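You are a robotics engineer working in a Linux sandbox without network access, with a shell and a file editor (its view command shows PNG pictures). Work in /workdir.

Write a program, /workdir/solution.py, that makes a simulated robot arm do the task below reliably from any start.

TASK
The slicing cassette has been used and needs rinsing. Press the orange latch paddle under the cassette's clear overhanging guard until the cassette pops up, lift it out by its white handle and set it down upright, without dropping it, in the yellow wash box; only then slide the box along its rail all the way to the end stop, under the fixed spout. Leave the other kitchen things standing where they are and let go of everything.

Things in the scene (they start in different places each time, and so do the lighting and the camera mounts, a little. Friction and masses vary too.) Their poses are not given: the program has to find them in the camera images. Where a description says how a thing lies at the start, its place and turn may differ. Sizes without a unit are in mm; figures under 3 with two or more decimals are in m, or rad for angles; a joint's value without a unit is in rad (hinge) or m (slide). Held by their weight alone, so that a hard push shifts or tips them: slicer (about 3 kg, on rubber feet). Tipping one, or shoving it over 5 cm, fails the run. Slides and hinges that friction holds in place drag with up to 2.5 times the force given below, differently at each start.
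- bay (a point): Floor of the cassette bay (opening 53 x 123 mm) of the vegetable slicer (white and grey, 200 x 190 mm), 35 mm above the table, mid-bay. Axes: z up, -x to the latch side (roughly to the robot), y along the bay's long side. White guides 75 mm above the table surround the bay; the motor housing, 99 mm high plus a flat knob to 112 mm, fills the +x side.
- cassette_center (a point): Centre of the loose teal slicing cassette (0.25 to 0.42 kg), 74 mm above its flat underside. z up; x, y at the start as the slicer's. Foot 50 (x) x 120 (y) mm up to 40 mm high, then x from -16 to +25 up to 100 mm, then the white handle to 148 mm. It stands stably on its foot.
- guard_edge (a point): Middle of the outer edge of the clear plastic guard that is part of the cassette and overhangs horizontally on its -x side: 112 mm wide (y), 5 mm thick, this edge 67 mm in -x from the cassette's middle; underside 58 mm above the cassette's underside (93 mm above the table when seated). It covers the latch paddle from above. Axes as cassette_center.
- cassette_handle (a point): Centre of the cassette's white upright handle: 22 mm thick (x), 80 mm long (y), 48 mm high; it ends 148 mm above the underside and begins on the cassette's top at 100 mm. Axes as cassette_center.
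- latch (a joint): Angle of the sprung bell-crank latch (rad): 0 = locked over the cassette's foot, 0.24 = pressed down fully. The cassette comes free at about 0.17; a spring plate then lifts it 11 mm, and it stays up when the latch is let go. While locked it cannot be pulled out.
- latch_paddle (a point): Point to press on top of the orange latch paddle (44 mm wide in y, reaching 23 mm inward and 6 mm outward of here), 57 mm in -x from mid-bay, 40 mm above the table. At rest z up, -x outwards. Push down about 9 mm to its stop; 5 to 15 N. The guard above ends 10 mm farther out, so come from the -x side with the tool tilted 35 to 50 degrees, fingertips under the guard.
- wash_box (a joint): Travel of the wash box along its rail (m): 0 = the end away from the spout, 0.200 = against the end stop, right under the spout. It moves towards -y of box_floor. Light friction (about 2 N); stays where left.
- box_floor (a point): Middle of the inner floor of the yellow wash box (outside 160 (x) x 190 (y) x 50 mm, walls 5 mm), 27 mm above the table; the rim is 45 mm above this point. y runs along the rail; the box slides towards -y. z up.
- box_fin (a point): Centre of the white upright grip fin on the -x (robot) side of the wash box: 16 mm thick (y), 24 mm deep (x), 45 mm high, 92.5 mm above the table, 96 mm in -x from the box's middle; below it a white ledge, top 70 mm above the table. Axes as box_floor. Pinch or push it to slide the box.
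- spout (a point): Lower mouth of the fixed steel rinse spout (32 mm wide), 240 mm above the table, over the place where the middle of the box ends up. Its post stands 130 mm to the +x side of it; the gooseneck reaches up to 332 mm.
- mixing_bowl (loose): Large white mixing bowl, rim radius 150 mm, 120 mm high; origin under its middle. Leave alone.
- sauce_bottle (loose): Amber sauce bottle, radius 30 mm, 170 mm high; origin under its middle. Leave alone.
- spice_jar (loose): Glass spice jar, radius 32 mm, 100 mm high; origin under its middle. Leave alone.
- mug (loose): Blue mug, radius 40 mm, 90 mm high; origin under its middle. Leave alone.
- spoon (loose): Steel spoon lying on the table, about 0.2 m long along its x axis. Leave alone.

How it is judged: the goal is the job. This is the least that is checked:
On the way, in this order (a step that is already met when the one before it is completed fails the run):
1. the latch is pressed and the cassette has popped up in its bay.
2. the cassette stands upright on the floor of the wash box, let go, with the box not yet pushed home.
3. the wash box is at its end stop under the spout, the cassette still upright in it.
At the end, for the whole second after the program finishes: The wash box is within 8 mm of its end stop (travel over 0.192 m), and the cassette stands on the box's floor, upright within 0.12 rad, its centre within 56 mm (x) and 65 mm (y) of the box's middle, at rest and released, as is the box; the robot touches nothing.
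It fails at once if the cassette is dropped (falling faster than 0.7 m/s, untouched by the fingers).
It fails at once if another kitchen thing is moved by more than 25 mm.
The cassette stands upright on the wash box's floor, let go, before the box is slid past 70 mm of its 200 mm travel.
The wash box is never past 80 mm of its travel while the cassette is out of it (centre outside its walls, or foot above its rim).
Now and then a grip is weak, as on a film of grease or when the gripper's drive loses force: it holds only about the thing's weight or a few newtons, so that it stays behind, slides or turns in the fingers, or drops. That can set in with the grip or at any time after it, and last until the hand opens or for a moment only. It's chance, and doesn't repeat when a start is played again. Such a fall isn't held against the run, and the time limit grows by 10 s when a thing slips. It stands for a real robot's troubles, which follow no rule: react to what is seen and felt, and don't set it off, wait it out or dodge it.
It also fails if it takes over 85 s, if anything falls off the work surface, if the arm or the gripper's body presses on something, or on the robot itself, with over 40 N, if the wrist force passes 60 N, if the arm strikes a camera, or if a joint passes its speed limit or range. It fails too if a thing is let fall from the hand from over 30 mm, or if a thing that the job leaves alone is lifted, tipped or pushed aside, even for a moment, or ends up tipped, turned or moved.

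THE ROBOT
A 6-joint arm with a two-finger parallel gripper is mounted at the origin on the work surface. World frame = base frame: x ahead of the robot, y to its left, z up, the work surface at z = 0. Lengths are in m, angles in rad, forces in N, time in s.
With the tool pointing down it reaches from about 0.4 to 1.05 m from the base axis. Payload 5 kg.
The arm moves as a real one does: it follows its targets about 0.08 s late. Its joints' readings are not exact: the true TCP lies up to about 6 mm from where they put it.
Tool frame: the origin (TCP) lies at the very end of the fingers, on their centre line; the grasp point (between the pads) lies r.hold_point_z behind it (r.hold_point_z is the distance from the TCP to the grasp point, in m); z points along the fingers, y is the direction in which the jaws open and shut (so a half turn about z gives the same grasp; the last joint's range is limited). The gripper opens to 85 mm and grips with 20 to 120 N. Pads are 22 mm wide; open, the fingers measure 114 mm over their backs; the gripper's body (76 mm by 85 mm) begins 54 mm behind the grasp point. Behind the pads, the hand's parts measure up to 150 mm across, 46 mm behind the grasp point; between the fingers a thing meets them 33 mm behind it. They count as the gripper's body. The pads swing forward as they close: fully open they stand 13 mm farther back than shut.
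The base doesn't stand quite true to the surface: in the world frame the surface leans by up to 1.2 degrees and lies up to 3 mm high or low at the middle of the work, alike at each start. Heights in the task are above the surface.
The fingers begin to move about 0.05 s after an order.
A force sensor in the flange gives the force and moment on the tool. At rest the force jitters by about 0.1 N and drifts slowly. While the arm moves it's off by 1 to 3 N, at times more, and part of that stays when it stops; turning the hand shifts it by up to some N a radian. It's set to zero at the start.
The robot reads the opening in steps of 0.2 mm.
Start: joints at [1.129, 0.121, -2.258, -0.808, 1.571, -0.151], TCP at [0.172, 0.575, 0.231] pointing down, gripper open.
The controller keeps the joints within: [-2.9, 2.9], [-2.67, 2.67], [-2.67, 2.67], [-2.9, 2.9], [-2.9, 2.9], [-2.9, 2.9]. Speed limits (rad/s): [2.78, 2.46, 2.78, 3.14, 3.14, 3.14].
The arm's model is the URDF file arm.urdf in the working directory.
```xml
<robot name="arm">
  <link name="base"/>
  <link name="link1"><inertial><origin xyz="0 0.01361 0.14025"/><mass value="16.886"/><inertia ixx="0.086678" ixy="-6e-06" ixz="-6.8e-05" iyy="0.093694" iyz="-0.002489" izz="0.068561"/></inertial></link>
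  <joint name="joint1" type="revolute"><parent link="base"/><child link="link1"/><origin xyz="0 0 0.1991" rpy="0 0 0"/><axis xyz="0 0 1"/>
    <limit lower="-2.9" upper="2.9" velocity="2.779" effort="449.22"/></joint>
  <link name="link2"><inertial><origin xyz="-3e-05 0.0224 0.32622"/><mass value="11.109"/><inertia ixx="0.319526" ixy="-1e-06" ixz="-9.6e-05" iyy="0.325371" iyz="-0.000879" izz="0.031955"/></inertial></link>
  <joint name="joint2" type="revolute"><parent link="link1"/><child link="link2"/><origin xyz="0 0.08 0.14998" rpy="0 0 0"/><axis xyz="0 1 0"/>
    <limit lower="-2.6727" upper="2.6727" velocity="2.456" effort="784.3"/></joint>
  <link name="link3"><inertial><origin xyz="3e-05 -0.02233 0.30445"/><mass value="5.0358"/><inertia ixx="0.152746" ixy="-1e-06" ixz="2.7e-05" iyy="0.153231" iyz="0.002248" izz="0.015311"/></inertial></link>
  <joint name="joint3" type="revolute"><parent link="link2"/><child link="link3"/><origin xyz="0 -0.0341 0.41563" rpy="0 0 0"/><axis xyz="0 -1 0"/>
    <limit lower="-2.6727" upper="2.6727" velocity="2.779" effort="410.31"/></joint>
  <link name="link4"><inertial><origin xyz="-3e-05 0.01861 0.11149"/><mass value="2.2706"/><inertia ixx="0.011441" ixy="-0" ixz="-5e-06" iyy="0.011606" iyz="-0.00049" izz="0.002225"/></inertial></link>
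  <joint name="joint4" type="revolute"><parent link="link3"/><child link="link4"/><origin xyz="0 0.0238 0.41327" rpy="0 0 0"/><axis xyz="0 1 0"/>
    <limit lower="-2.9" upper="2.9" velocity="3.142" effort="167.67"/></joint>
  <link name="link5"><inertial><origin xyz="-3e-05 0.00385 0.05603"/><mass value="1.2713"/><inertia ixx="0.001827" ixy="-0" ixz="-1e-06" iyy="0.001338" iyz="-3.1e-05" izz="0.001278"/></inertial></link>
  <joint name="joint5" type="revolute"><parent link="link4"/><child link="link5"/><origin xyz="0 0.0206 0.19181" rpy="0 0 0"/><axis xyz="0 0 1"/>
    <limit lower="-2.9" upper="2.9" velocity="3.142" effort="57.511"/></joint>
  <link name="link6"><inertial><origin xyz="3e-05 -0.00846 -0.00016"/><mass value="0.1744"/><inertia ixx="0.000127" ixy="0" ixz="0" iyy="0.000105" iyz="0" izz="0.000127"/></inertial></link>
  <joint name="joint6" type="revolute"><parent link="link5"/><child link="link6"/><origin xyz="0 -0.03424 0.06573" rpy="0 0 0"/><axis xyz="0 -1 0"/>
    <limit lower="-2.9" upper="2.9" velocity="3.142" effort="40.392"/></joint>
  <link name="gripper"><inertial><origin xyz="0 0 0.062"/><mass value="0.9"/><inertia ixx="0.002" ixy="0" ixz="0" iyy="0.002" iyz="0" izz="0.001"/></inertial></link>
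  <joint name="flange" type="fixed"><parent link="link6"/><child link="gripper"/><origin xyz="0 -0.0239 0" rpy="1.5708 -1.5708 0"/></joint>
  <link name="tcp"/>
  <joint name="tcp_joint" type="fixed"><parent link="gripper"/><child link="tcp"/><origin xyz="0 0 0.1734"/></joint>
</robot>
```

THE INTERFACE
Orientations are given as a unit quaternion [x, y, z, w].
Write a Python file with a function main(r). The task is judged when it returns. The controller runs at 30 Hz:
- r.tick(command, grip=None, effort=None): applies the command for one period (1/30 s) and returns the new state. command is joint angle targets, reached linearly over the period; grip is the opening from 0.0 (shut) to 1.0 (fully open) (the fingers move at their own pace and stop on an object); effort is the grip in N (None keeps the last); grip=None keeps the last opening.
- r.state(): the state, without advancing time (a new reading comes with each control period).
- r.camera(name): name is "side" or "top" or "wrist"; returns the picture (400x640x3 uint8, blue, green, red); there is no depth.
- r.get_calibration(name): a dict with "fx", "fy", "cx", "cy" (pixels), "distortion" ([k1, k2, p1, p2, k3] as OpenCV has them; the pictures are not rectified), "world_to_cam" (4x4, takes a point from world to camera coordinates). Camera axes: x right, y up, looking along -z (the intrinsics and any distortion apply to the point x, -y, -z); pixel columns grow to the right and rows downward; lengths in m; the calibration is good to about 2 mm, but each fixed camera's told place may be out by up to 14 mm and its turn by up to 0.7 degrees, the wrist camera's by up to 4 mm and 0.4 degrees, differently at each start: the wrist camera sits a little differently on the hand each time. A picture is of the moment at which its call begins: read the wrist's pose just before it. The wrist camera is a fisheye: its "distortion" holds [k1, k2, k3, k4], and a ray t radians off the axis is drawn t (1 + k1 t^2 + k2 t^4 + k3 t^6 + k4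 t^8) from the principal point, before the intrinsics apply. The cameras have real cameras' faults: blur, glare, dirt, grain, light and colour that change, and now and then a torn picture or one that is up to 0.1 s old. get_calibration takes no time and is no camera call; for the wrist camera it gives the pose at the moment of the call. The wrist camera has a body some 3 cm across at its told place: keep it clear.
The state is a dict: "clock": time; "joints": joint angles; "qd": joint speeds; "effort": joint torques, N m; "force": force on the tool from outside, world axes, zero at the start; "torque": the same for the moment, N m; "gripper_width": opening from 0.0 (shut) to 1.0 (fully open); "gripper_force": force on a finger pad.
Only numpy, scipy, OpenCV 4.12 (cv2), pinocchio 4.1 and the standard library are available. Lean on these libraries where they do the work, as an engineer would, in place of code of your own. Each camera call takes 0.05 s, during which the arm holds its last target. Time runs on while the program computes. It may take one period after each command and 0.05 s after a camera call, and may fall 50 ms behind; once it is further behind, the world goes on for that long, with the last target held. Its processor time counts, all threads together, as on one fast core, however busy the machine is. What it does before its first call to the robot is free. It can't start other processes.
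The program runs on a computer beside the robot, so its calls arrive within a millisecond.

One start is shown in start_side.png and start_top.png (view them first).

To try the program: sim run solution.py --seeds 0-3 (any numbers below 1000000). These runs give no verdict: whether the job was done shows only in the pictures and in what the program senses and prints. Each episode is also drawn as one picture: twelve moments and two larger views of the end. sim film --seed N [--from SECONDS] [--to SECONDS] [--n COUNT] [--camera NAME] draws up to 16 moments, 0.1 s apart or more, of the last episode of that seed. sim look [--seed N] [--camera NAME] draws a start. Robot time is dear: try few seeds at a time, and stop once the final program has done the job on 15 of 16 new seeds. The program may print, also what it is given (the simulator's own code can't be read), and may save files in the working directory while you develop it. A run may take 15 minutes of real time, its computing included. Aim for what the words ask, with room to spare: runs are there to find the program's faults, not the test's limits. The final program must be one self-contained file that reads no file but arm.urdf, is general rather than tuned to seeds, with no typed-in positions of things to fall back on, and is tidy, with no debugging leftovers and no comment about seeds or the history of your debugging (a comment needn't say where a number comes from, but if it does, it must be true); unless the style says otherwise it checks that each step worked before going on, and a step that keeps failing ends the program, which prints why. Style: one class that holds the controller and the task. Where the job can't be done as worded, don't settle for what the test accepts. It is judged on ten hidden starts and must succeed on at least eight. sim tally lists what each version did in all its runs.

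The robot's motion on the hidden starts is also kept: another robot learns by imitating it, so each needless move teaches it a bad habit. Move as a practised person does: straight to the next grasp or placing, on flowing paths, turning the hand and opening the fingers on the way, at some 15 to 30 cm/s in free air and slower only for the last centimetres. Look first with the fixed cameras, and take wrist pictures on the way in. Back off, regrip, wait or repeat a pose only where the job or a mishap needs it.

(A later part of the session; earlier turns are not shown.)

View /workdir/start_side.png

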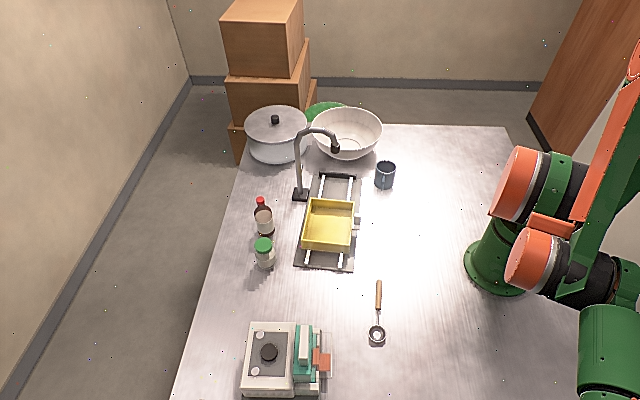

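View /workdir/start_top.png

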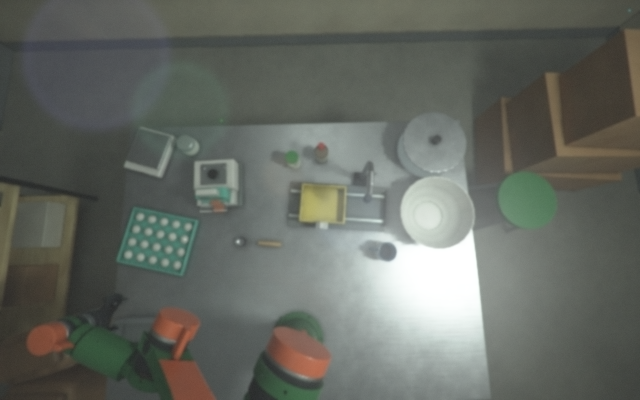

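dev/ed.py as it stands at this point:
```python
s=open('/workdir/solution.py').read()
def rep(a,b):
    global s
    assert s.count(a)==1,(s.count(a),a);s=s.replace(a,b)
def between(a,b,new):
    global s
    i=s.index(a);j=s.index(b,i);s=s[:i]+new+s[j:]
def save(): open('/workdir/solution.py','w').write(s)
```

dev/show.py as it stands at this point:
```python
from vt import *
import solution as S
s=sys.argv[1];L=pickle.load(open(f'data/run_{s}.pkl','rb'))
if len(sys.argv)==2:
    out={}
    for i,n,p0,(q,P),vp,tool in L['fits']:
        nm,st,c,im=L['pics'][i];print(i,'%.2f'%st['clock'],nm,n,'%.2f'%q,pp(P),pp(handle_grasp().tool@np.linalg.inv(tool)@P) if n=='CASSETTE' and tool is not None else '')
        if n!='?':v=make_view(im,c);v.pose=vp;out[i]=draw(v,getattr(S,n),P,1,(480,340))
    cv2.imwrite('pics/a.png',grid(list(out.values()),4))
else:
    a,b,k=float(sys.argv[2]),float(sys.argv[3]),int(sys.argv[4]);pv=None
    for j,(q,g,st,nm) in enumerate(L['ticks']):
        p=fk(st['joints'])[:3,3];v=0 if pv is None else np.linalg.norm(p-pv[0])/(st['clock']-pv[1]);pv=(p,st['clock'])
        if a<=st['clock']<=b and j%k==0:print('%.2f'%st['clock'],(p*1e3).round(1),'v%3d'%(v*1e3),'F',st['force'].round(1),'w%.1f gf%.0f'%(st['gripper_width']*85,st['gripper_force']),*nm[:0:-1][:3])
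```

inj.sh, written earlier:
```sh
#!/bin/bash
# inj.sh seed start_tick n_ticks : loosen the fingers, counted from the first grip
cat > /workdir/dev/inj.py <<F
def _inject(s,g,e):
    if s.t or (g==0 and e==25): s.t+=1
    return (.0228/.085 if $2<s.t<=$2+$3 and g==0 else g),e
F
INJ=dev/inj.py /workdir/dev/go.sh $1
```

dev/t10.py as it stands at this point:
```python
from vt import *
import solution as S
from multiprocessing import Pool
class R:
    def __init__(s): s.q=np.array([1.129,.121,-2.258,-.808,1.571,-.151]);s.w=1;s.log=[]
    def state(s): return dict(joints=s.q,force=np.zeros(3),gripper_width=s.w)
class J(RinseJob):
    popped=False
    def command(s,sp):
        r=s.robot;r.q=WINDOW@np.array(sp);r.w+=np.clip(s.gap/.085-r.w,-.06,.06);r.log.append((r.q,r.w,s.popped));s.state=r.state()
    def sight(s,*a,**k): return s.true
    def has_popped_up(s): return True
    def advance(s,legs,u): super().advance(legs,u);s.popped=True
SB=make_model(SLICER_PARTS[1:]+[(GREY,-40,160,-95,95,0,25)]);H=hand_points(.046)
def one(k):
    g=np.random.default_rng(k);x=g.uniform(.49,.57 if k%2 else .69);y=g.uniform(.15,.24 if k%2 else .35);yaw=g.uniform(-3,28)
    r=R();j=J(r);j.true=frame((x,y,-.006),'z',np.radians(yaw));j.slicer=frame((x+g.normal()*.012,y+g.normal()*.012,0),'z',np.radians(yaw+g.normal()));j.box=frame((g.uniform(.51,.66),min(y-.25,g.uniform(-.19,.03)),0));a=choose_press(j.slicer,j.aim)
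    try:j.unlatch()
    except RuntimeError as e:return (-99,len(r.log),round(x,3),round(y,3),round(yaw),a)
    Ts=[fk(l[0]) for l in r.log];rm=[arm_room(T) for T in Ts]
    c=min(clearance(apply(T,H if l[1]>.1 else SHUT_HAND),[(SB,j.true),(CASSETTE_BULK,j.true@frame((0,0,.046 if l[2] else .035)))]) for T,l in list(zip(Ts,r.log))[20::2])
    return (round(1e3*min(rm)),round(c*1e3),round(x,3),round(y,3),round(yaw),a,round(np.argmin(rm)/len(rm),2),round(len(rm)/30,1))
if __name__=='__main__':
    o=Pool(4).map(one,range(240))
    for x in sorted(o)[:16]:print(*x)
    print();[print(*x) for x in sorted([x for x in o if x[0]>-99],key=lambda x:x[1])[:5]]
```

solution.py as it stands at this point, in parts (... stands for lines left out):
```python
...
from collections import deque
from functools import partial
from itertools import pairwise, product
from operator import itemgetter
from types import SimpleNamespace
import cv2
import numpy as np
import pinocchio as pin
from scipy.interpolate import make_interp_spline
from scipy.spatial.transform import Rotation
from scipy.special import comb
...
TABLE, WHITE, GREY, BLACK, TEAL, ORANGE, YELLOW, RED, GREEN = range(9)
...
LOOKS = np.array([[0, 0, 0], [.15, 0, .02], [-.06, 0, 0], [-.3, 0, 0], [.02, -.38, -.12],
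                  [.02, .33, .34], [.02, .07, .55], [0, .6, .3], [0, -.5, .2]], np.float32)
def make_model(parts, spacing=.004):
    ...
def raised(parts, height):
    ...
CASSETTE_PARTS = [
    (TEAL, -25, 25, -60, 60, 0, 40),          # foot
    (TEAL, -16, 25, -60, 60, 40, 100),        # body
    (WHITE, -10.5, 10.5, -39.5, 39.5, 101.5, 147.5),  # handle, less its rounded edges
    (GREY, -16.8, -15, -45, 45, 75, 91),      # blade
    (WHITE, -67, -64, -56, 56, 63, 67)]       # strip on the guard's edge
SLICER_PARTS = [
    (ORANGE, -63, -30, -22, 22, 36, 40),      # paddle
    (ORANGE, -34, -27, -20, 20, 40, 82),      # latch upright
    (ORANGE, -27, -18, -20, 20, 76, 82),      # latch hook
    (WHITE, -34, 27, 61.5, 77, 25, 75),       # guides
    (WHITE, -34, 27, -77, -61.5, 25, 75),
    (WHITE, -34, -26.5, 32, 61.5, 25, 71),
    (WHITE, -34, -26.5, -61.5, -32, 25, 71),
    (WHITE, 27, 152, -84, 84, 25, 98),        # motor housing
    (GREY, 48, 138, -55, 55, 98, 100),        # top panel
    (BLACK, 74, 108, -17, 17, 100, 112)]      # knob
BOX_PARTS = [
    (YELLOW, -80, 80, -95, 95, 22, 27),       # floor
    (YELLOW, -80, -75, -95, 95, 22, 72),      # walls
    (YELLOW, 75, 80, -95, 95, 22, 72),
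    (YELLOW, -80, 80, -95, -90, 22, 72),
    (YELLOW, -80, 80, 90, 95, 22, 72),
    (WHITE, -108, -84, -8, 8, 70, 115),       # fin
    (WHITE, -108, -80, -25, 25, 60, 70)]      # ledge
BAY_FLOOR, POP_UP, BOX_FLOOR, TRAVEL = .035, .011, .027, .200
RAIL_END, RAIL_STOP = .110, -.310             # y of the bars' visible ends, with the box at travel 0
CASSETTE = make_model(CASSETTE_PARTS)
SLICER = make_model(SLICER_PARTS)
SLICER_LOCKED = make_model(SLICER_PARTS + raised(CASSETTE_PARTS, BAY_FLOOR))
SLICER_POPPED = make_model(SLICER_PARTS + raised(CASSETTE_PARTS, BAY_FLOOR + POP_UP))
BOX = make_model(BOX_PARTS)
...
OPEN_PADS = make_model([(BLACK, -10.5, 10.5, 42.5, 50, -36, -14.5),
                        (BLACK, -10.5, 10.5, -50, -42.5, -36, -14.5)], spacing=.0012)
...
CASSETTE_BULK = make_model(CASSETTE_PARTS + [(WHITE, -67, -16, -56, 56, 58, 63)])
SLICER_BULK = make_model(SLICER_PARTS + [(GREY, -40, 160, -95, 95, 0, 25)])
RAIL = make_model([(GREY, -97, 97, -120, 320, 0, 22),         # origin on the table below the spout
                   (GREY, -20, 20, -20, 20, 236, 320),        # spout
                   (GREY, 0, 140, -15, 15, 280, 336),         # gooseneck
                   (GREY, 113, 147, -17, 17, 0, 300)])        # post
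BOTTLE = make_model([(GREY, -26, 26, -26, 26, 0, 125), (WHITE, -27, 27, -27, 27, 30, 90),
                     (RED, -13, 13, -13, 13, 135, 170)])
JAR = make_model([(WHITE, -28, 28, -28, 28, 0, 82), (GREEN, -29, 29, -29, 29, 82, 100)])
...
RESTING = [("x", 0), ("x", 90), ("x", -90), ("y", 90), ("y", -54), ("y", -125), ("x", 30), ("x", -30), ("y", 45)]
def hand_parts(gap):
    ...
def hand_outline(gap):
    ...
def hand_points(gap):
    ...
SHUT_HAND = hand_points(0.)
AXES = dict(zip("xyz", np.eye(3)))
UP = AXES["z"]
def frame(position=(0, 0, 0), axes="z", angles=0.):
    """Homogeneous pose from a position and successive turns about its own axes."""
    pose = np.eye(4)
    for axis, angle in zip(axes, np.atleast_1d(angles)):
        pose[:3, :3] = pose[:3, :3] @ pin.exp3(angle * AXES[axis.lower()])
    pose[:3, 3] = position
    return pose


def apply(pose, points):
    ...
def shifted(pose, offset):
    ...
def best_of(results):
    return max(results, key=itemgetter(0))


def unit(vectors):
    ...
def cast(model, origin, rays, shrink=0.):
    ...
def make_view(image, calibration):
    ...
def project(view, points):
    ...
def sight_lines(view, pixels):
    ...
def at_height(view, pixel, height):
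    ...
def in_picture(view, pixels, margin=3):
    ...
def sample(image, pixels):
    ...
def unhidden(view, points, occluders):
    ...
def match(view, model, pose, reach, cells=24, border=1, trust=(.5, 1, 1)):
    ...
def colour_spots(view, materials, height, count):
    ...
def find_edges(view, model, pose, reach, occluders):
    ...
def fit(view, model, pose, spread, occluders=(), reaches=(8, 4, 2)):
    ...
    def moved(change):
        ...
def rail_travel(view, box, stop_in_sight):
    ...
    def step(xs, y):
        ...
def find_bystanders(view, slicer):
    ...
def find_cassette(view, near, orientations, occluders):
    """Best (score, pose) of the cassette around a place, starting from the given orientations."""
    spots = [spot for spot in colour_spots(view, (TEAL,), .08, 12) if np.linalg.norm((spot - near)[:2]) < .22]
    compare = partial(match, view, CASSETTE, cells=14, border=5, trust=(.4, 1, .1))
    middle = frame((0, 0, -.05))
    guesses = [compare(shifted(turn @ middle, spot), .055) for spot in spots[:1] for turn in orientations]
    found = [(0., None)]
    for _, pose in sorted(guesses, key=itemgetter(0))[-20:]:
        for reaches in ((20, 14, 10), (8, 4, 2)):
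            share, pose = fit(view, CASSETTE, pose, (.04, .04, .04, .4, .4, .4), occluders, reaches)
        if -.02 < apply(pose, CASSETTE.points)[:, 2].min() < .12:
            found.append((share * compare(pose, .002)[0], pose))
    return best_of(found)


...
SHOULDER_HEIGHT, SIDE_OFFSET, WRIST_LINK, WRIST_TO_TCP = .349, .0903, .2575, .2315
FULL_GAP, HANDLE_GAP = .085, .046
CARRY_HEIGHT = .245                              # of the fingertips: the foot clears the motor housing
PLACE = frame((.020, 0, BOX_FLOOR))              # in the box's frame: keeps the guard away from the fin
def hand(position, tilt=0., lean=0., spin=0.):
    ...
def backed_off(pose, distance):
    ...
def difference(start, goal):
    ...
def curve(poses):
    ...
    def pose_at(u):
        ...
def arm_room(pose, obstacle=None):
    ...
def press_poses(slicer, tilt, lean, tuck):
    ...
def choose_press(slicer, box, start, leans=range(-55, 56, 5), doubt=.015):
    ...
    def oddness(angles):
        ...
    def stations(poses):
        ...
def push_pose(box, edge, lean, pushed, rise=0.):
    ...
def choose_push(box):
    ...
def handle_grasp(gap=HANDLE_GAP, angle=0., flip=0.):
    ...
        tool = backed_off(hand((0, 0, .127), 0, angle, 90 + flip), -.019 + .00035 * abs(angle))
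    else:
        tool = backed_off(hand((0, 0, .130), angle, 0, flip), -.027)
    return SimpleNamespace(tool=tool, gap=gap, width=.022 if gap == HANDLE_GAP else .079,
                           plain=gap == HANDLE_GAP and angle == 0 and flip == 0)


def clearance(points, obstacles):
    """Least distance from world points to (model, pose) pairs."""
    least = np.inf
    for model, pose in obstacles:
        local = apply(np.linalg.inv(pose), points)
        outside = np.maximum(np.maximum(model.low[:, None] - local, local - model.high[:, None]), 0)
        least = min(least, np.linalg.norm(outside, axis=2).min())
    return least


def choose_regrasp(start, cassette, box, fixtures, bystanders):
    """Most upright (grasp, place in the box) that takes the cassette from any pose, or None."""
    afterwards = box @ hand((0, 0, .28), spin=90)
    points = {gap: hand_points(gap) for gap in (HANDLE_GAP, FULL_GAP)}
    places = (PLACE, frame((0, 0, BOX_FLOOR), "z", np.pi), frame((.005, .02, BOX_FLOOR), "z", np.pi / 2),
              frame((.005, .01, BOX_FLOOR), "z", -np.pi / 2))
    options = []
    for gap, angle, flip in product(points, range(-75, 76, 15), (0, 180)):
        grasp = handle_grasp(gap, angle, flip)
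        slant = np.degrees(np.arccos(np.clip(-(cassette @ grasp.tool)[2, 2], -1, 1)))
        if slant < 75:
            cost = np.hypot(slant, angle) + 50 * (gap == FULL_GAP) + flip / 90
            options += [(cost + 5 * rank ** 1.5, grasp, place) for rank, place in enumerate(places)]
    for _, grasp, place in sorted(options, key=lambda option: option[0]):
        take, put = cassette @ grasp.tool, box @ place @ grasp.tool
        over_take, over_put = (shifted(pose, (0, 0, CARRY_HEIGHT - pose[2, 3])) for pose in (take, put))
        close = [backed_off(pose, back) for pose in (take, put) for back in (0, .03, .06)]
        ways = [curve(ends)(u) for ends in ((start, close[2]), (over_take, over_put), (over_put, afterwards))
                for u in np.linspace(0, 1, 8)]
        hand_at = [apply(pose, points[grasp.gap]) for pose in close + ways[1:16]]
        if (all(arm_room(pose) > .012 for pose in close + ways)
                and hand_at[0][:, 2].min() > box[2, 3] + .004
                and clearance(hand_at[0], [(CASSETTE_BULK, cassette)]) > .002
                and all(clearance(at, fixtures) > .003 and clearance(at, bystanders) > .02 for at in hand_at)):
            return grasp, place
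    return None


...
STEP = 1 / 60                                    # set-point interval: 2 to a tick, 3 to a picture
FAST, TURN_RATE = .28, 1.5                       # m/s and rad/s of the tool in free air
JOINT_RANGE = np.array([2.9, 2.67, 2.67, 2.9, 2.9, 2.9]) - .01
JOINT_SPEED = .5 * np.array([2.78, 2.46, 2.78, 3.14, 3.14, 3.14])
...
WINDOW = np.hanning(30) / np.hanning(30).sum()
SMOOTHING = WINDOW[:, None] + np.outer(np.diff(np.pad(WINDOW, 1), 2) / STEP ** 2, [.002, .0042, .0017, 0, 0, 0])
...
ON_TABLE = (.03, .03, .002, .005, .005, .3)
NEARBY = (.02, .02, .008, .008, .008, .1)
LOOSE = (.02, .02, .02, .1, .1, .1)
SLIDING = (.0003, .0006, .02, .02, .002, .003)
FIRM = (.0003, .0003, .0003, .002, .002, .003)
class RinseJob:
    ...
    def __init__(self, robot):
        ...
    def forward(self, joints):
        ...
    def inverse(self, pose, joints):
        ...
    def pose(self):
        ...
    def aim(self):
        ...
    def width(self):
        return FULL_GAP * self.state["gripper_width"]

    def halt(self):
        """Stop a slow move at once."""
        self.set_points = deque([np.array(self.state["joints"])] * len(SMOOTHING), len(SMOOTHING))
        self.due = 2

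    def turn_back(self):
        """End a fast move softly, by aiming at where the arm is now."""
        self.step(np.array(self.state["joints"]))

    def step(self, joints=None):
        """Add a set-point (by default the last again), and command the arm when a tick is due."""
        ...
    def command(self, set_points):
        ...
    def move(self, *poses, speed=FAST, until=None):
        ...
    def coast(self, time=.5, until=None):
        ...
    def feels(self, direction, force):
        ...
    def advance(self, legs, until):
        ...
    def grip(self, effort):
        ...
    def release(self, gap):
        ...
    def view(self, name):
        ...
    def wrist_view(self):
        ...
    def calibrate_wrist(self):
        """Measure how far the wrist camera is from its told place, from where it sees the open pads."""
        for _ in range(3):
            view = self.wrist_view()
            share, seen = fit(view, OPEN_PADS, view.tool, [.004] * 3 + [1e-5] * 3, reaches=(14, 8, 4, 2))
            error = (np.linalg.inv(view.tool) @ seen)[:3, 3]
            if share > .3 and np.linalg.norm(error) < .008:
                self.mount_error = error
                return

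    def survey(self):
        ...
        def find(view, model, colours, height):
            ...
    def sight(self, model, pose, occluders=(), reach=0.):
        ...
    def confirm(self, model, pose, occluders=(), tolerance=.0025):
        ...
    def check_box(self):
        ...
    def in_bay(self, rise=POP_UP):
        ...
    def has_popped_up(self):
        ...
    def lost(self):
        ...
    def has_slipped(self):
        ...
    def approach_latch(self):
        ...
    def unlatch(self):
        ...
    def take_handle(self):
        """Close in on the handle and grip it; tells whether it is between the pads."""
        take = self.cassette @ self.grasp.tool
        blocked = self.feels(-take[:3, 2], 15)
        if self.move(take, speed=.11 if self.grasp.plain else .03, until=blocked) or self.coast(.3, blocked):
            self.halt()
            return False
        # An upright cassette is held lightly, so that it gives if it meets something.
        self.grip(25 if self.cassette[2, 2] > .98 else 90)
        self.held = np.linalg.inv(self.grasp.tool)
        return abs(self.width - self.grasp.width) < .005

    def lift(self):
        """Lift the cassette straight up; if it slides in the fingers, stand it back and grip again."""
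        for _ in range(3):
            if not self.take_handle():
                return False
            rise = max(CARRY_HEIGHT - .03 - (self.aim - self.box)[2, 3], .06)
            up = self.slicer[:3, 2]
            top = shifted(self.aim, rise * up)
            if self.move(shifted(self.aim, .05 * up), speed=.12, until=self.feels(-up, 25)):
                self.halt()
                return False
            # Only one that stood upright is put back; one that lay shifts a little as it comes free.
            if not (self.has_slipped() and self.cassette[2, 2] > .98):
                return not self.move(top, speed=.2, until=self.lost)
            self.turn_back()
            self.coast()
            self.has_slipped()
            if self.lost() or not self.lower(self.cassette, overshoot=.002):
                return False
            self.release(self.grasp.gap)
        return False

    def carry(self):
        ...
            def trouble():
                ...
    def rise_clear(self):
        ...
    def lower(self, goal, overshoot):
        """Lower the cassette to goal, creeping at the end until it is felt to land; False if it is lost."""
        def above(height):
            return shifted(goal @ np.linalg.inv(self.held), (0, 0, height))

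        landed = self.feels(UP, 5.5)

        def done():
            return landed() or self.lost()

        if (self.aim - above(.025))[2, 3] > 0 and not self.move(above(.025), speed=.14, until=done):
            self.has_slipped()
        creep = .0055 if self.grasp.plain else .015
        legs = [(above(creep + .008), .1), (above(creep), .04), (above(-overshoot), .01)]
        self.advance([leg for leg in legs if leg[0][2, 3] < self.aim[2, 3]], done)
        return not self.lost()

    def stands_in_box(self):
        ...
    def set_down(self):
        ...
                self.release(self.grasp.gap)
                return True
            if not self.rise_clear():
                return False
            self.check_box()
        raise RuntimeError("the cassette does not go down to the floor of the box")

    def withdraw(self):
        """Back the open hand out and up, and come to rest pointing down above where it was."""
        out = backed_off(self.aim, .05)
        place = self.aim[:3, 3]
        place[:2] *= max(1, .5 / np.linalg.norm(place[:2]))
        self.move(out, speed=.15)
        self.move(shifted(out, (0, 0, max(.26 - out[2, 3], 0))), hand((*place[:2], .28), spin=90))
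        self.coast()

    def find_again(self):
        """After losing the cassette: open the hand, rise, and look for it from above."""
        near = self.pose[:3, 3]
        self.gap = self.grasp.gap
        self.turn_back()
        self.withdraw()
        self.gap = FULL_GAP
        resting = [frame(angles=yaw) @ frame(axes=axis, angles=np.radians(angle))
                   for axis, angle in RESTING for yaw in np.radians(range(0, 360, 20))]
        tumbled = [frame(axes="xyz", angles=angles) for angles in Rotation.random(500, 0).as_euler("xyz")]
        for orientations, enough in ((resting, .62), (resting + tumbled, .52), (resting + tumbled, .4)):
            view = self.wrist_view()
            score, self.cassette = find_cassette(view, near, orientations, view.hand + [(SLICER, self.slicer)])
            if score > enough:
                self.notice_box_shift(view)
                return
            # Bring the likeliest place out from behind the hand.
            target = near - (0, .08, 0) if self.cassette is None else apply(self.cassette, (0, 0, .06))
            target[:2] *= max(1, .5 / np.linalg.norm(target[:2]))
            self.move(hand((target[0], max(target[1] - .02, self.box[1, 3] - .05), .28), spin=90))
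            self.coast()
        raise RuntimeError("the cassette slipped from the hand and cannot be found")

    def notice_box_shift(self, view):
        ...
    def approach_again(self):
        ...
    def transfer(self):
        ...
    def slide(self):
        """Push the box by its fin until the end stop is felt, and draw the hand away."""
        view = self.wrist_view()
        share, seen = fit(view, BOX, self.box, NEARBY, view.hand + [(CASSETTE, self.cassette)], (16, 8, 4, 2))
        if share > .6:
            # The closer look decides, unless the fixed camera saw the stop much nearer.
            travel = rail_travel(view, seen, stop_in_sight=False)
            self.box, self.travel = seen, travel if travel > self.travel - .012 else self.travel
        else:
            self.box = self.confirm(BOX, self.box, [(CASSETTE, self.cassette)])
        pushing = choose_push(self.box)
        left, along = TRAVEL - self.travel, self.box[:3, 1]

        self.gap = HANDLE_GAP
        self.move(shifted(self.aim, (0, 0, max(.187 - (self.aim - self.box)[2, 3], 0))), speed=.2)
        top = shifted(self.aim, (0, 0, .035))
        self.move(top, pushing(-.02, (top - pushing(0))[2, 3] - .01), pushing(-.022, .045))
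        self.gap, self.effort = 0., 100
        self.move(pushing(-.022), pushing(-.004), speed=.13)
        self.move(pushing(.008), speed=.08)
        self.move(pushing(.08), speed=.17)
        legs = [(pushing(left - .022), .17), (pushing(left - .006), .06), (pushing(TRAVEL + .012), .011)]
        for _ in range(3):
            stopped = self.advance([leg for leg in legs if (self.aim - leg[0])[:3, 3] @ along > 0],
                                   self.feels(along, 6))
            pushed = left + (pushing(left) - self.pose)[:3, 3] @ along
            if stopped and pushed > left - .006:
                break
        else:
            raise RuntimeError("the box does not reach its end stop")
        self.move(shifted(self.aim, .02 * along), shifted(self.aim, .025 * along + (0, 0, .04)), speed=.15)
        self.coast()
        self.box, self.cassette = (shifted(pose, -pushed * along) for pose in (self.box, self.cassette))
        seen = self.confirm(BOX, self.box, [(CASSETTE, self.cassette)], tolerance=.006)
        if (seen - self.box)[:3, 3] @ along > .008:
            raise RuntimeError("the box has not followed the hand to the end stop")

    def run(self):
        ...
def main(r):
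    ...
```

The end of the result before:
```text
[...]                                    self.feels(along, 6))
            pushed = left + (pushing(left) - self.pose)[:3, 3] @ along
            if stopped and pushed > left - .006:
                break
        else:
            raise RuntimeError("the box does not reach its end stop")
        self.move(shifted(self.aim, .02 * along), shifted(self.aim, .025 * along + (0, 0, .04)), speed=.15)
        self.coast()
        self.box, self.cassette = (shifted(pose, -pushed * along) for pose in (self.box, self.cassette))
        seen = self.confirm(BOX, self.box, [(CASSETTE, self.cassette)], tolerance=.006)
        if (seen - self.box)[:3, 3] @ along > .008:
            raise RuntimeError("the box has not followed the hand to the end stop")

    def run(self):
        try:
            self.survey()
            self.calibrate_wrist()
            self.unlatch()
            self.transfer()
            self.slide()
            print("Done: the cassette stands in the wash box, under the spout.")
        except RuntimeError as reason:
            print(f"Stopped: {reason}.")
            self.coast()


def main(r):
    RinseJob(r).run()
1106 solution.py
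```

```bash
cd /workdir/dev; python3 - <<'E'
from ed import *
rep("self.grip(25 if","self.grip(20 if")
rep("AXES[axis.lower()]","AXES[axis]");rep('"YXZ"','"yxz"');rep('as_euler("xyz")','as_euler("XYZ")')
rep("key=lambda option: option[0]","key=itemgetter(0)")
rep("Push the box by its fin until","Push the box along its rail until")
rep('''        """Measure how far the wrist camera is from its told place, from where it sees the open pads."""''','''        """Correct the wrist camera's told place by where it sees the open pads, if it sees them well."""''')
rep("pushed > left - .006","pushed > left - .005")
rep("""    def withdraw(self):
        \"\"\"Back the open hand out and up, and come to rest pointing down above where it was.\"\"\"
        out = backed_off(self.aim, .05)
        place = self.aim[:3, 3]
        place[:2] *= max(1, .5 / np.linalg.norm(place[:2]))
""","""    def withdraw(self):
        \"\"\"Back the open hand out and up, and come to rest pointing down above where it was.\"\"\"
        out, above = backed_off(self.aim, .05), lookout(self.aim[:2, 3])
""")
rep("hand((*place[:2], .28), spin=90))","above)")
rep("""            target[:2] *= max(1, .5 / np.linalg.norm(target[:2]))
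            self.move(hand((target[0], max(target[1] - .02, self.box[1, 3] - .05), .28), spin=90))
""","""            self.move(lookout((target[0], max(target[1] - .02, self.box[1, 3] - .05))))
""")
rep("from behind the hand.","from behind the hand, keeping short of the spout.")
rep("box @ hand((0, 0, .28), spin=90)","lookout(box[:2, 3])")
rep("def clearance(",'''def lookout(place):
    """Tool pose that looks down on a place (x, y), from no nearer the base than the elbow allows."""
    return hand((*np.multiply(place, max(1, .5 / np.linalg.norm(place))), .28), spin=90)


def clearance(''')
save()
E
cd ..; sed -i 's/choose_press(j.slicer,j.aim)/choose_press(j.slicer,j.box,j.aim)/' dev/t10.py; sed -i 's/e==25/e==20/' dev/inj.sh; OMP_NUM_THREADS=1 python3 dev/t10.py | head -8; dev/inj.sh 6 42 2; dev/inj.sh 7 21 5; dev/inj.sh 8 75 3; python3 dev/sum.py 6 7 8 | cut -c1-220
```

```text
-99 0 0.493 0.158 21 (40, 50, 10)
-99 70 0.491 0.172 19 (35, 55, 30)
6 10 0.529 0.182 19 (35, 50, 10) 0.44 6.3
7 10 0.563 0.235 27 (35, 30, 10) 0.35 6.8
8 10 0.517 0.191 26 (35, 45, 20) 0.43 6.2
9 10 0.538 0.174 24 (35, 45, 10) 0.41 6.6
10 6 0.507 0.164 18 (35, 55, 30) 0.44 6.5
11 10 0.53 0.173 19 (40, 50, 10) 0.42 6.3
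seed 6: ran (15.2 s, 0.05 s of it while the program computed)
  peaks (forces smoothed over 0.04 s; joint_speed as a share of its limit): {'wrist_N': 55.5, 'joint_speed': 0.59}
  printed:
    Done: the cassette stands in the wash box, under the spout.
seed 6 drawn, picture: /workdir/pics/film_45_6.png
seed 7: stopped at 7.78 s: the force at the wrist passed 60 N (7.78 s)
  peaks (forces smoothed over 0.04 s; joint_speed as a share of its limit): {'wrist_N': 62.35, 'joint_speed': 0.59}
seed 7 drawn, picture: /workdir/pics/film_46_7.png
seed 8: ran (21.08 s, 0.33 s of it while the program computed)
  peaks (forces smoothed over 0.04 s; joint_speed as a share of its limit): {'wrist_N': 20.14, 'joint_speed': 0.59}
  printed:
    The cassette is not in the hand; looking for it.
    Done: the cassette stands in the wash box, under the spout.
seed 8 drawn, picture: /workdir/pics/film_47_8.png
== seed 6 pics 13
  L81 B87 F50 L80 L81 L84 S89 L51 P73 P70 C76 B73 C24 C85 C86 C86 B62 B78 B82
  slicer [615.8 256.2  -5.1  -0.4  -0.2  21. ] (35, 35, 0) box [578.6 -42.8  -6. ] ((-0.097, 0.008, 0.115), 0) travel [15, 16, 15, -5] moved 191.5
  F/room/clear calibrate_wrist 0/160/- unlatch 18/24/7 lift 4/211/- carry 13/166/- set_down 75/145/- slide 18/25/6
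== seed 7 pics 8
  L84 B96 F57 L79 L78 L74 S75 L40 P67 P72 C38 C66 C66 C64
  slicer [643.9 301.9  -6.1   0.1   0.1   6.3] (35, -20, 0) box [598.  -34.2  -1.9] ((-0.097, 0.008, 0.115), 0) travel [] moved 0.0
  F/room/clear calibrate_wrist 0/160/- unlatch 24/30/7 lift 70/253/-
== seed 8 pics 17
  L82 B84 F51 L84 L83 L85 S82 L50 P76 P77 C45 C47 C37 C32 B72 C18 C64 C63 C63 C15 C23 C64 C75 C46 C53 C39 C59 C17 C25 C26 C39 C19 C30 C40 C43 C29 C32 C75 C76 C23
  slicer [590.6 304.8  -6.6  -0.7  -0.4  22. ] (35, 35, 0) box [543.5 -80.5  -4.1] ((0, 0.095, 0.072), 0) travel [7, 9, 10, 10, 18, 10, 9] moved 190.0
  F/room/clear calibrate_wrist 0/160/- unlatch 17/24/8 lift 15/208/- carry 8/132/- set_down 17/112/- find_again 3/118/- approach_again 5/154/- slide 19/96/6
```

```bash
cd /workdir; python3 dev/show.py 6 | tail -8; python3 dev/show.py 6 8.5 9.8 1; python3 dev/show.py 7 | tail -4; python3 dev/show.py 7 7 9 1; python3 dev/show.py 8 | sed -n 11,22p;  python3 dev/show.py 8 9 10.5 2
```

```text
8 8.78 wrist BOX 0.74 [578.6 -44.7  -3.7  -0.   -0.   -5.8] 
9 9.10 wrist CASSETTE 0.24 [604.5 -44.3  96.4  -0.2  -0.6  -5.1] [-0.  -0.1 -0.  -0.  -0.   0. ]
9 9.10 wrist CASSETTE 0.86 [604.6 -44.8  66.6  -0.4  -0.5  -5.1] [ -0.2  -0.5 -29.8  -0.2   0.    0. ]
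9 9.10 wrist CASSETTE 0.87 [604.5 -44.7  66.8  -0.4  -0.5  -5.1] [ -0.2  -0.4 -29.6  -0.2   0.   -0. ]
9 9.10 wrist CASSETTE 0.87 [604.4 -44.7  66.7  -0.4  -0.5  -5.2] [ -0.3  -0.4 -29.8  -0.3   0.   -0. ]
10 9.58 wrist BOX 0.63 [578.6 -42.8  -4.5  -0.   -0.   -6. ] 
11 13.70 wrist BOX 0.78 [ 561.6 -233.2   -6.9   -0.1   -0.1   -6.1] 
12 13.85 wrist BOX 0.82 [ 562.3 -233.6   -7.3   -0.2   -0.1   -6. ] 
8.52 [609.3  70.6 239.8] v278 F [-2.7  1.1 -2.5] w21.0 gf28 transfer:1046 carry:925 move:682
8.55 [608.9  61.3 239.6] v279 F [-2.4  0.6 -2.2] w21.0 gf28 transfer:1046 carry:925 move:682
8.58 [608.5  52.  239.5] v279 F [-1.9  0.9 -2.5] w21.0 gf28 transfer:1046 carry:925 move:682
8.62 [608.2  42.8 239.3] v277 F [-1.8  0.2 -2.9] w21.0 gf28 transfer:1046 carry:925 move:682
8.65 [607.8  33.6 239.1] v275 F [-1.4  0.3 -2.1] w21.0 gf28 transfer:1046 carry:925 move:682
8.68 [607.3  24.6 238.8] v271 F [-1.8  0.1 -1.7] w21.0 gf28 transfer:1046 carry:925 move:682
8.72 [606.9  15.8 238.3] v264 F [-1.6 -0.1 -1.6] w21.0 gf28 transfer:1046 carry:925 move:682
8.75 [606.4   7.3 237.6] v256 F [-2.   0.1 -2.4] w21.0 gf28 transfer:1046 carry:925 move:682
8.78 [605.9  -0.9 236.7] v247 F [-1.3  1.  -1.9] w21.0 gf28 transfer:1046 carry:926 check_box:796
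8.87 [604.8 -19.6 232.4] v230 F [-1.2 -2.4 -1.9] w21.0 gf28 transfer:1046 set_down:969 lower:950
8.90 [604.3 -24.7 229.8] v171 F [-2.1 -0.6 -2.7] w21.0 gf28 transfer:1046 set_down:969 lower:950
8.93 [604.2 -29.3 227. ] v164 F [-1.9  0.8 -2.7] w21.0 gf28 transfer:1046 set_down:969 lower:950
8.97 [604.3 -33.6 223.6] v162 F [-0.3  0.4 -2.1] w21.0 gf28 transfer:1046 set_down:969 lower:950
9.00 [604.3 -37.3 219.6] v163 F [-1.  -0.5 -1.3] w21.0 gf28 transfer:1046 set_down:969 lower:950
9.03 [604.1 -40.2 215. ] v164 F [-0.7 -0.9 -1.6] w21.0 gf28 transfer:1046 set_down:969 lower:950
9.07 [603.8 -42.4 209.8] v166 F [-0.9 -0.2 -2.5] w21.0 gf28 transfer:1046 set_down:969 lower:950
9.10 [603.5 -43.9 204.4] v169 F [-1.5 -0.1 -3.2] w21.0 gf28 transfer:1046 set_down:969 lower:951
9.18 [602.2 -45.6 189.5] v180 F [-0.4 -0.9 -3. ] w21.0 gf28 transfer:1046 set_down:969 lower:954
9.22 [601.1 -45.6 183.7] v176 F [-1.8 -0.8 -4.2] w21.0 gf28 transfer:1046 set_down:969 lower:954
9.25 [600.7 -45.6 179. ] v142 F [-1.8 -0.2 -4. ] w21.0 gf28 transfer:1046 set_down:969 lower:954
9.28 [600.7 -45.7 175.1] v116 F [-1.4  0.2 -4.1] w21.0 gf28 transfer:1046 set_down:969 lower:954
9.32 [600.7 -45.8 171.7] v103 F [-0.7  0.1 -2.9] w21.0 gf28 transfer:1046 set_down:969 lower:954
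9.35 [600.6 -46.  168.4] v 97 F [-0.5  0.5 -3.8] w21.0 gf28 transfer:1046 set_down:969 lower:954
9.38 [600.3 -46.  165.5] v 89 F [-0.6 -0.3 -4.1] w21.0 gf28 transfer:1046 set_down:969 lower:954
9.42 [600.5 -46.2 163.5] v 59 F [-14.7   1.1  73.8] w21.0 gf37 transfer:1046 set_down:969 lower:954
9.45 [601.3 -46.5 162.7] v 35 F [-14.3   3.8  66. ] w21.0 gf38 transfer:1046 set_down:976 release:720
9.48 [601.7 -46.5 162.2] v 19 F [0.  0.3 1.1] w22.3 gf0 transfer:1046 set_down:976 release:720
9.52 [600.9 -46.3 161.3] v 35 F [ 0.2 -0.4  2.4] w26.7 gf0 transfer:1046 set_down:976 release:720
9.55 [600.  -46.  160.7] v 35 F [-1.1  0.7  0.1] w31.7 gf0 transfer:1046 set_down:976 release:720
9.58 [599.7 -45.9 161.3] v 17 F [-1.1  0.8 -1.1] w36.6 gf0 slide:1059
9.67 [600.7 -46.1 164.3] v 38 F [-0.9  0.3  0.2] w45.8 gf0 slide:1073 move:682
9.70 [601.  -46.1 165.3] v 32 F [-1.2  0.4 -0.7] w46.0 gf0 slide:1073 move:682
9.73 [601.4 -46.2 166.6] v 40 F [-2.1  0.5 -0.6] w46.0 gf0 slide:1073 move:682
9.77 [601.5 -46.3 168.1] v 44 F [-1.2 -0.1 -0.4] w46.0 gf0 slide:1073 move:682
9.80 [601.4 -46.2 169.8] v 52 F [-0.9  0.4 -0.1] w46.0 gf0 slide:1073 move:682
7 7.22 wrist CASSETTE 0.38 [645.  300.8  55.3  -0.2   0.2   6. ] [ 0.1 -0.1 -0.  -0.   0.  -0. ]
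7 7.22 wrist CASSETTE 0.67 [645.3 300.1  41.1  -0.6   0.2   5.9] [  0.3  -0.8 -14.3  -0.4   0.   -0.1]
7 7.22 wrist CASSETTE 0.67 [645.3 300.1  40.9  -0.6   0.2   5.9] [  0.3  -0.7 -14.5  -0.3   0.   -0. ]
7 7.22 wrist CASSETTE 0.65 [645.3 300.3  40.6  -0.5   0.2   5.9] [  0.3  -0.6 -14.8  -0.3   0.   -0. ]
7.02 [645.7 301.4 149.8] v 22 F [ 2.6  1.5 -2.2] w21.6 gf25 transfer:1046 lift:896 move:682
7.05 [645.6 301.4 150.9] v 33 F [ 2.6  1.6 -2.4] w21.6 gf25 transfer:1046 lift:896 move:682
7.08 [645.6 301.4 152.5] v 48 F [ 3.2  1.3 -2. ] w21.6 gf24 transfer:1046 lift:896 move:682
7.12 [645.5 301.4 154.5] v 60 F [ 2.7  1.1 -5. ] w21.6 gf22 transfer:1046 lift:896 move:682
7.15 [645.4 301.3 157. ] v 74 F [ 2.2  1.1 -4.5] w21.6 gf23 transfer:1046 lift:896 move:682
7.18 [645.3 301.3 159.9] v 87 F [ 0.8  0.8 -2.1] w22.5 gf1 transfer:1046 lift:896 move:682
7.22 [645.3 301.3 163.4] v102 F [ 0.3  1.2 -1.3] w22.7 gf0 transfer:1046 lift:900 has_slipped:819
7.30 [645.7 301.4 174.1] v128 F [-0.4  1.   1.2] w22.9 gf0 transfer:1046 lift:903 coast:690
7.33 [646.3 301.6 178.1] v123 F [-0.1  1.   0.8] w22.9 gf0 transfer:1046 lift:903 coast:690
7.37 [646.5 301.7 180.5] v 72 F [-2.5  1.4  0.2] w22.9 gf1 transfer:1046 lift:903 coast:690
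7.40 [646.4 301.7 181.4] v 27 F [-1.3  1.2  1.1] w21.4 gf9 transfer:1046 lift:903 coast:690
7.43 [646.4 301.7 181.3] v  4 F [-1.7  1.   4.1] w21.0 gf24 transfer:1046 lift:903 coast:690
7.47 [646.5 301.7 180.7] v 19 F [-4.   0.5  4.3] w21.0 gf24 transfer:1046 lift:903 coast:690
7.50 [647.  301.9 179.7] v 32 F [-6.7 -0.1  5.7] w21.0 gf24 transfer:1046 lift:903 coast:690
7.53 [647.6 302.1 178.4] v 45 F [-9.2 -0.7  7. ] w21.0 gf24 transfer:1046 lift:903 coast:690
7.57 [647.9 302.2 176.4] v 59 F [-9.9 -0.6  8.4] w21.0 gf25 transfer:1046 lift:903 coast:690
7.60 [647.9 302.2 174. ] v 73 F [-10.5   0.2   9. ] w21.0 gf25 transfer:1046 lift:903 coast:690
7.63 [647.6 302.2 171.2] v 83 F [-6.7  0.1  7.5] w21.0 gf25 transfer:1046 lift:903 coast:690
7.67 [647.1 302.  168.4] v 86 F [-4.   1.3  5.8] w21.0 gf24 transfer:1046 lift:903 coast:690
7.70 [647.  302.  166.4] v 59 F [-13.5  -0.4  59.2] w21.0 gf30 transfer:1046 lift:903 coast:690
7.73 [647.1 302.  165. ] v 42 F [-21.2  -2.2  66.7] w21.0 gf33 transfer:1046 lift:904 has_slipped:819
7 7.15 wrist CASSETTE 0.46 [590.6 306.5  55.9  -0.6   0.2  21.4] [ 0.2 -0.  -0.  -0.   0.  -0. ]
7 7.15 wrist CASSETTE 0.48 [590.8 305.9  54.3  -1.    0.   21.4] [ 0.2 -0.6 -1.6 -0.4  0.  -0. ]
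7 7.15 wrist CASSETTE 0.37 [590.7 306.2  46.5  -0.6   0.2  21.4] [ 0.3 -0.2 -9.4 -0.   0.  -0. ]
7 7.15 wrist CASSETTE 0.33 [590.7 306.4  45.1  -0.6   0.2  21.4] [  0.3  -0.  -10.8   0.    0.   -0. ]
8 8.80 wrist BOX 0.72 [543.8 -80.6  -6.5  -0.    0.   -3.6] 
9 9.08 wrist CASSETTE 0.18 [568.9 -81.9  97.4  -0.2  -0.6  -3.8] [-0.1 -0.   0.   0.  -0.   0. ]
9 9.08 wrist CASSETTE 0.64 [569.3 -82.3  66.8   0.   -0.6  -3.8] [  0.1  -0.2 -30.6   0.3  -0.   -0. ]
9 9.08 wrist CASSETTE 0.63 [569.2 -82.2  66.4  -0.   -0.6  -3.8] [ -0.   -0.2 -31.    0.2   0.   -0. ]
9 9.08 wrist CASSETTE 0.63 [569.1 -82.2  65.9  -0.1  -0.6  -3.8] [ -0.1  -0.2 -31.4   0.2   0.   -0. ]
10 10.17 wrist CASSETTE 0.15 [561.  -84.8  99.2 -63.3  37.2 -18.2] [-10.2  -0.6 -80.1 -63.6  37.5 -17.3]
10 10.17 wrist CASSETTE 0.24 [558.3 -82.7 102.  -64.9  39.6 -19.3] [-12.9   1.6 -77.2 -65.2  39.9 -18.4]
10 10.17 wrist CASSETTE 0.64 [568.6 -89.6  25.4   2.4  31.7 172.8] [  -3.5   -5.  -154.     2.7   32.5  172.8]
9.02 [567.9 -77.  215.1] v157 F [ 2.1 -1.   0.5] w22.5 gf0 transfer:1046 set_down:969 lower:950
9.08 [567.9 -81.4 205.4] v162 F [ 1.2 -0.5  1.1] w22.9 gf0 transfer:1046 set_down:969 lower:951
9.20 [566.1 -83.  184.9] v179 F [ 1.2 -0.4 -1.4] w9.6 gf0 transfer:1051 find_again:995 withdraw:986
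9.27 [563.1 -82.1 177.8] v 87 F [ 0.7  0.7 -2.8] w13.1 gf0 transfer:1051 find_again:995 withdraw:986
9.33 [563.4 -82.1 182.1] v114 F [ 0.7  0.4 -2.5] w22.9 gf0 transfer:1051 find_again:995 withdraw:986
9.40 [567.7 -83.3 194. ] v200 F [ 2.8 -0.5  0.3] w32.7 gf0 transfer:1051 find_again:995 withdraw:986
9.47 [570.4 -84.1 204.2] v137 F [ 1.5 -0.3 -0.3] w42.6 gf0 transfer:1051 find_again:995 withdraw:986
9.53 [570.3 -84.  209.8] v 72 F [ 1.3  0.4 -0.3] w46.0 gf0 transfer:1051 find_again:995 withdraw:987
9.60 [568.8 -83.5 213.8] v 65 F [ 2.2  0.  -0.2] w46.0 gf0 transfer:1051 find_again:995 withdraw:987
9.67 [567.7 -83.2 219.7] v101 F [ 1.5 -0.9 -1. ] w46.0 gf0 transfer:1051 find_again:995 withdraw:988
9.73 [567.4 -83.1 229.2] v157 F [ 1.5 -0.5 -0.6] w46.0 gf0 transfer:1051 find_again:995 withdraw:988
9.80 [567.5 -83.1 241.4] v189 F [ 2.  -0.6  0.3] w46.0 gf0 transfer:1051 find_again:995 withdraw:988
9.87 [567.3 -83.1 254.1] v187 F [ 1.2 -0.6 -0.1] w46.0 gf0 transfer:1051 find_again:995 withdraw:988
9.93 [567.  -83.  265.8] v171 F [1.7 0.5 0.1] w46.0 gf0 transfer:1051 find_again:995 withdraw:988
10.00 [567.3 -83.  275.9] v145 F [ 1.9 -0.8 -0.3] w46.0 gf0 transfer:1051 find_again:995 withdraw:988
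10.07 [568.1 -83.3 283.7] v106 F [ 1.7 -0.2  1.4] w46.0 gf0 transfer:1051 find_again:995 withdraw:988
10.13 [568.9 -83.4 287.4] v 37 F [ 1.8 -0.4  0.8] w46.0 gf0 transfer:1051 find_again:995 withdraw:988
```

```bash
cd /workdir/dev; python3 - <<'E'
from ed import *
between("    def turn_back","    def step(",'''    def brake(self):
        """Cut a fast move short softly, by taking back the newest third of its set-points."""
        kept = 2 * len(self.set_points) // 3
        for index in range(kept + 1, len(self.set_points)):
            self.set_points[index] = self.set_points[kept]

''')
import ed; ed.s=ed.s.replace("self.turn_back()","self.brake()")
rep("""        # An upright cassette is held lightly, so that it gives if it meets something.
        self.grip(20 if self.cassette[2, 2] > .98 else 90)
""","""        self.grip(40 if self.cassette[2, 2] > .98 else 90)
""")
between("        if (self.aim - above(.025))","        self.advance([leg for leg in legs if leg[0][2, 3]",'''        if (self.aim - above(.05))[2, 3] > 0:
            touched = self.move(above(.045), speed=.15, until=done) or self.move(above(.028), speed=.06, until=done)
            if not touched and self.has_slipped():
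                self.brake()
        creep = .0055 if self.grasp.plain else .015
        legs = [(above(creep + .005), .06), (above(creep), .035), (above(-overshoot), .01)]
''')
save()
E
cd ..; sed -i 's/e==20/e==40/' dev/inj.sh;  dev/inj.sh 6 42 2; dev/inj.sh 7 21 5; dev/inj.sh 8 88 2; python3 dev/sum.py 6 7 8 | cut -c1-220
```

```text
seed 6: ran (15.92 s)
  peaks (forces smoothed over 0.04 s; joint_speed as a share of its limit): {'wrist_N': 17.39, 'joint_speed': 0.59}
  printed:
    Done: the cassette stands in the wash box, under the spout.
seed 6 drawn, picture: /workdir/pics/film_48_6.png
seed 7: ran (18.83 s)
  peaks (forces smoothed over 0.04 s; joint_speed as a share of its limit): {'wrist_N': 21.43, 'joint_speed': 0.59}
  printed:
    Done: the cassette stands in the wash box, under the spout.
seed 7 drawn, picture: /workdir/pics/film_49_7.png
seed 8: ran (19.6 s)
  peaks (forces smoothed over 0.04 s; joint_speed as a share of its limit): {'wrist_N': 20.14, 'joint_speed': 0.59}
  printed:
    Done: the cassette stands in the wash box, under the spout.
seed 8 drawn, picture: /workdir/pics/film_50_8.png
== seed 6 pics 13
  L81 B87 F50 L81 L85 L83 S78 L39 P64 P70 C78 B70 C30 C81 C79 C81 B65 B79 B79
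  slicer [614.5 256.2  -2.2  -0.4  -0.1  21.6] (35, 35, 0) box [578.6 -42.3  -6. ] ((-0.097, 0.008, 0.115), 0) travel [15, 16, 15, -5] moved 191.9
  F/room/clear calibrate_wrist 0/160/- unlatch 16/24/8 lift 5/211/- carry 15/166/- set_down 11/144/- slide 19/24/6
== seed 7 pics 14
  L84 B96 F57 L79 L78 L74 S75 L40 P67 P72 C38 C65 C69 C70 C34 C83 C83 C82 C62 C62 C64 C69 B92 C76 B89 B85
  slicer [643.9 301.9  -6.1   0.1   0.1   6.3] (35, -20, 0) box [596.1 -48.4  -3.4] ((-0.097, 0.008, 0.115), 0) travel [13, 15, 12] moved 188.6
  F/room/clear calibrate_wrist 0/160/- unlatch 24/30/7 lift 9/253/- carry 9/182/- set_down 18/157/- slide 21/41/20
== seed 8 pics 14
  L82 B84 F51 L84 L83 L85 S82 L50 P76 P77 C27 C50 C50 C52 C46 C52 C47 C41 C42 C42 C30 C29 B74 C53 C52 C50 C42 B62 B95
  slicer [590.6 304.8  -6.6  -0.7  -0.4  22. ] (35, 35, 0) box [543.6 -79.3  -4. ] ((0, 0.095, 0.072), 0) travel [7, 10, 8] moved 191.3
  F/room/clear calibrate_wrist 0/160/- unlatch 17/24/8 lift 12/208/- carry 9/132/- set_down 8/111/- slide 17/96/7
```

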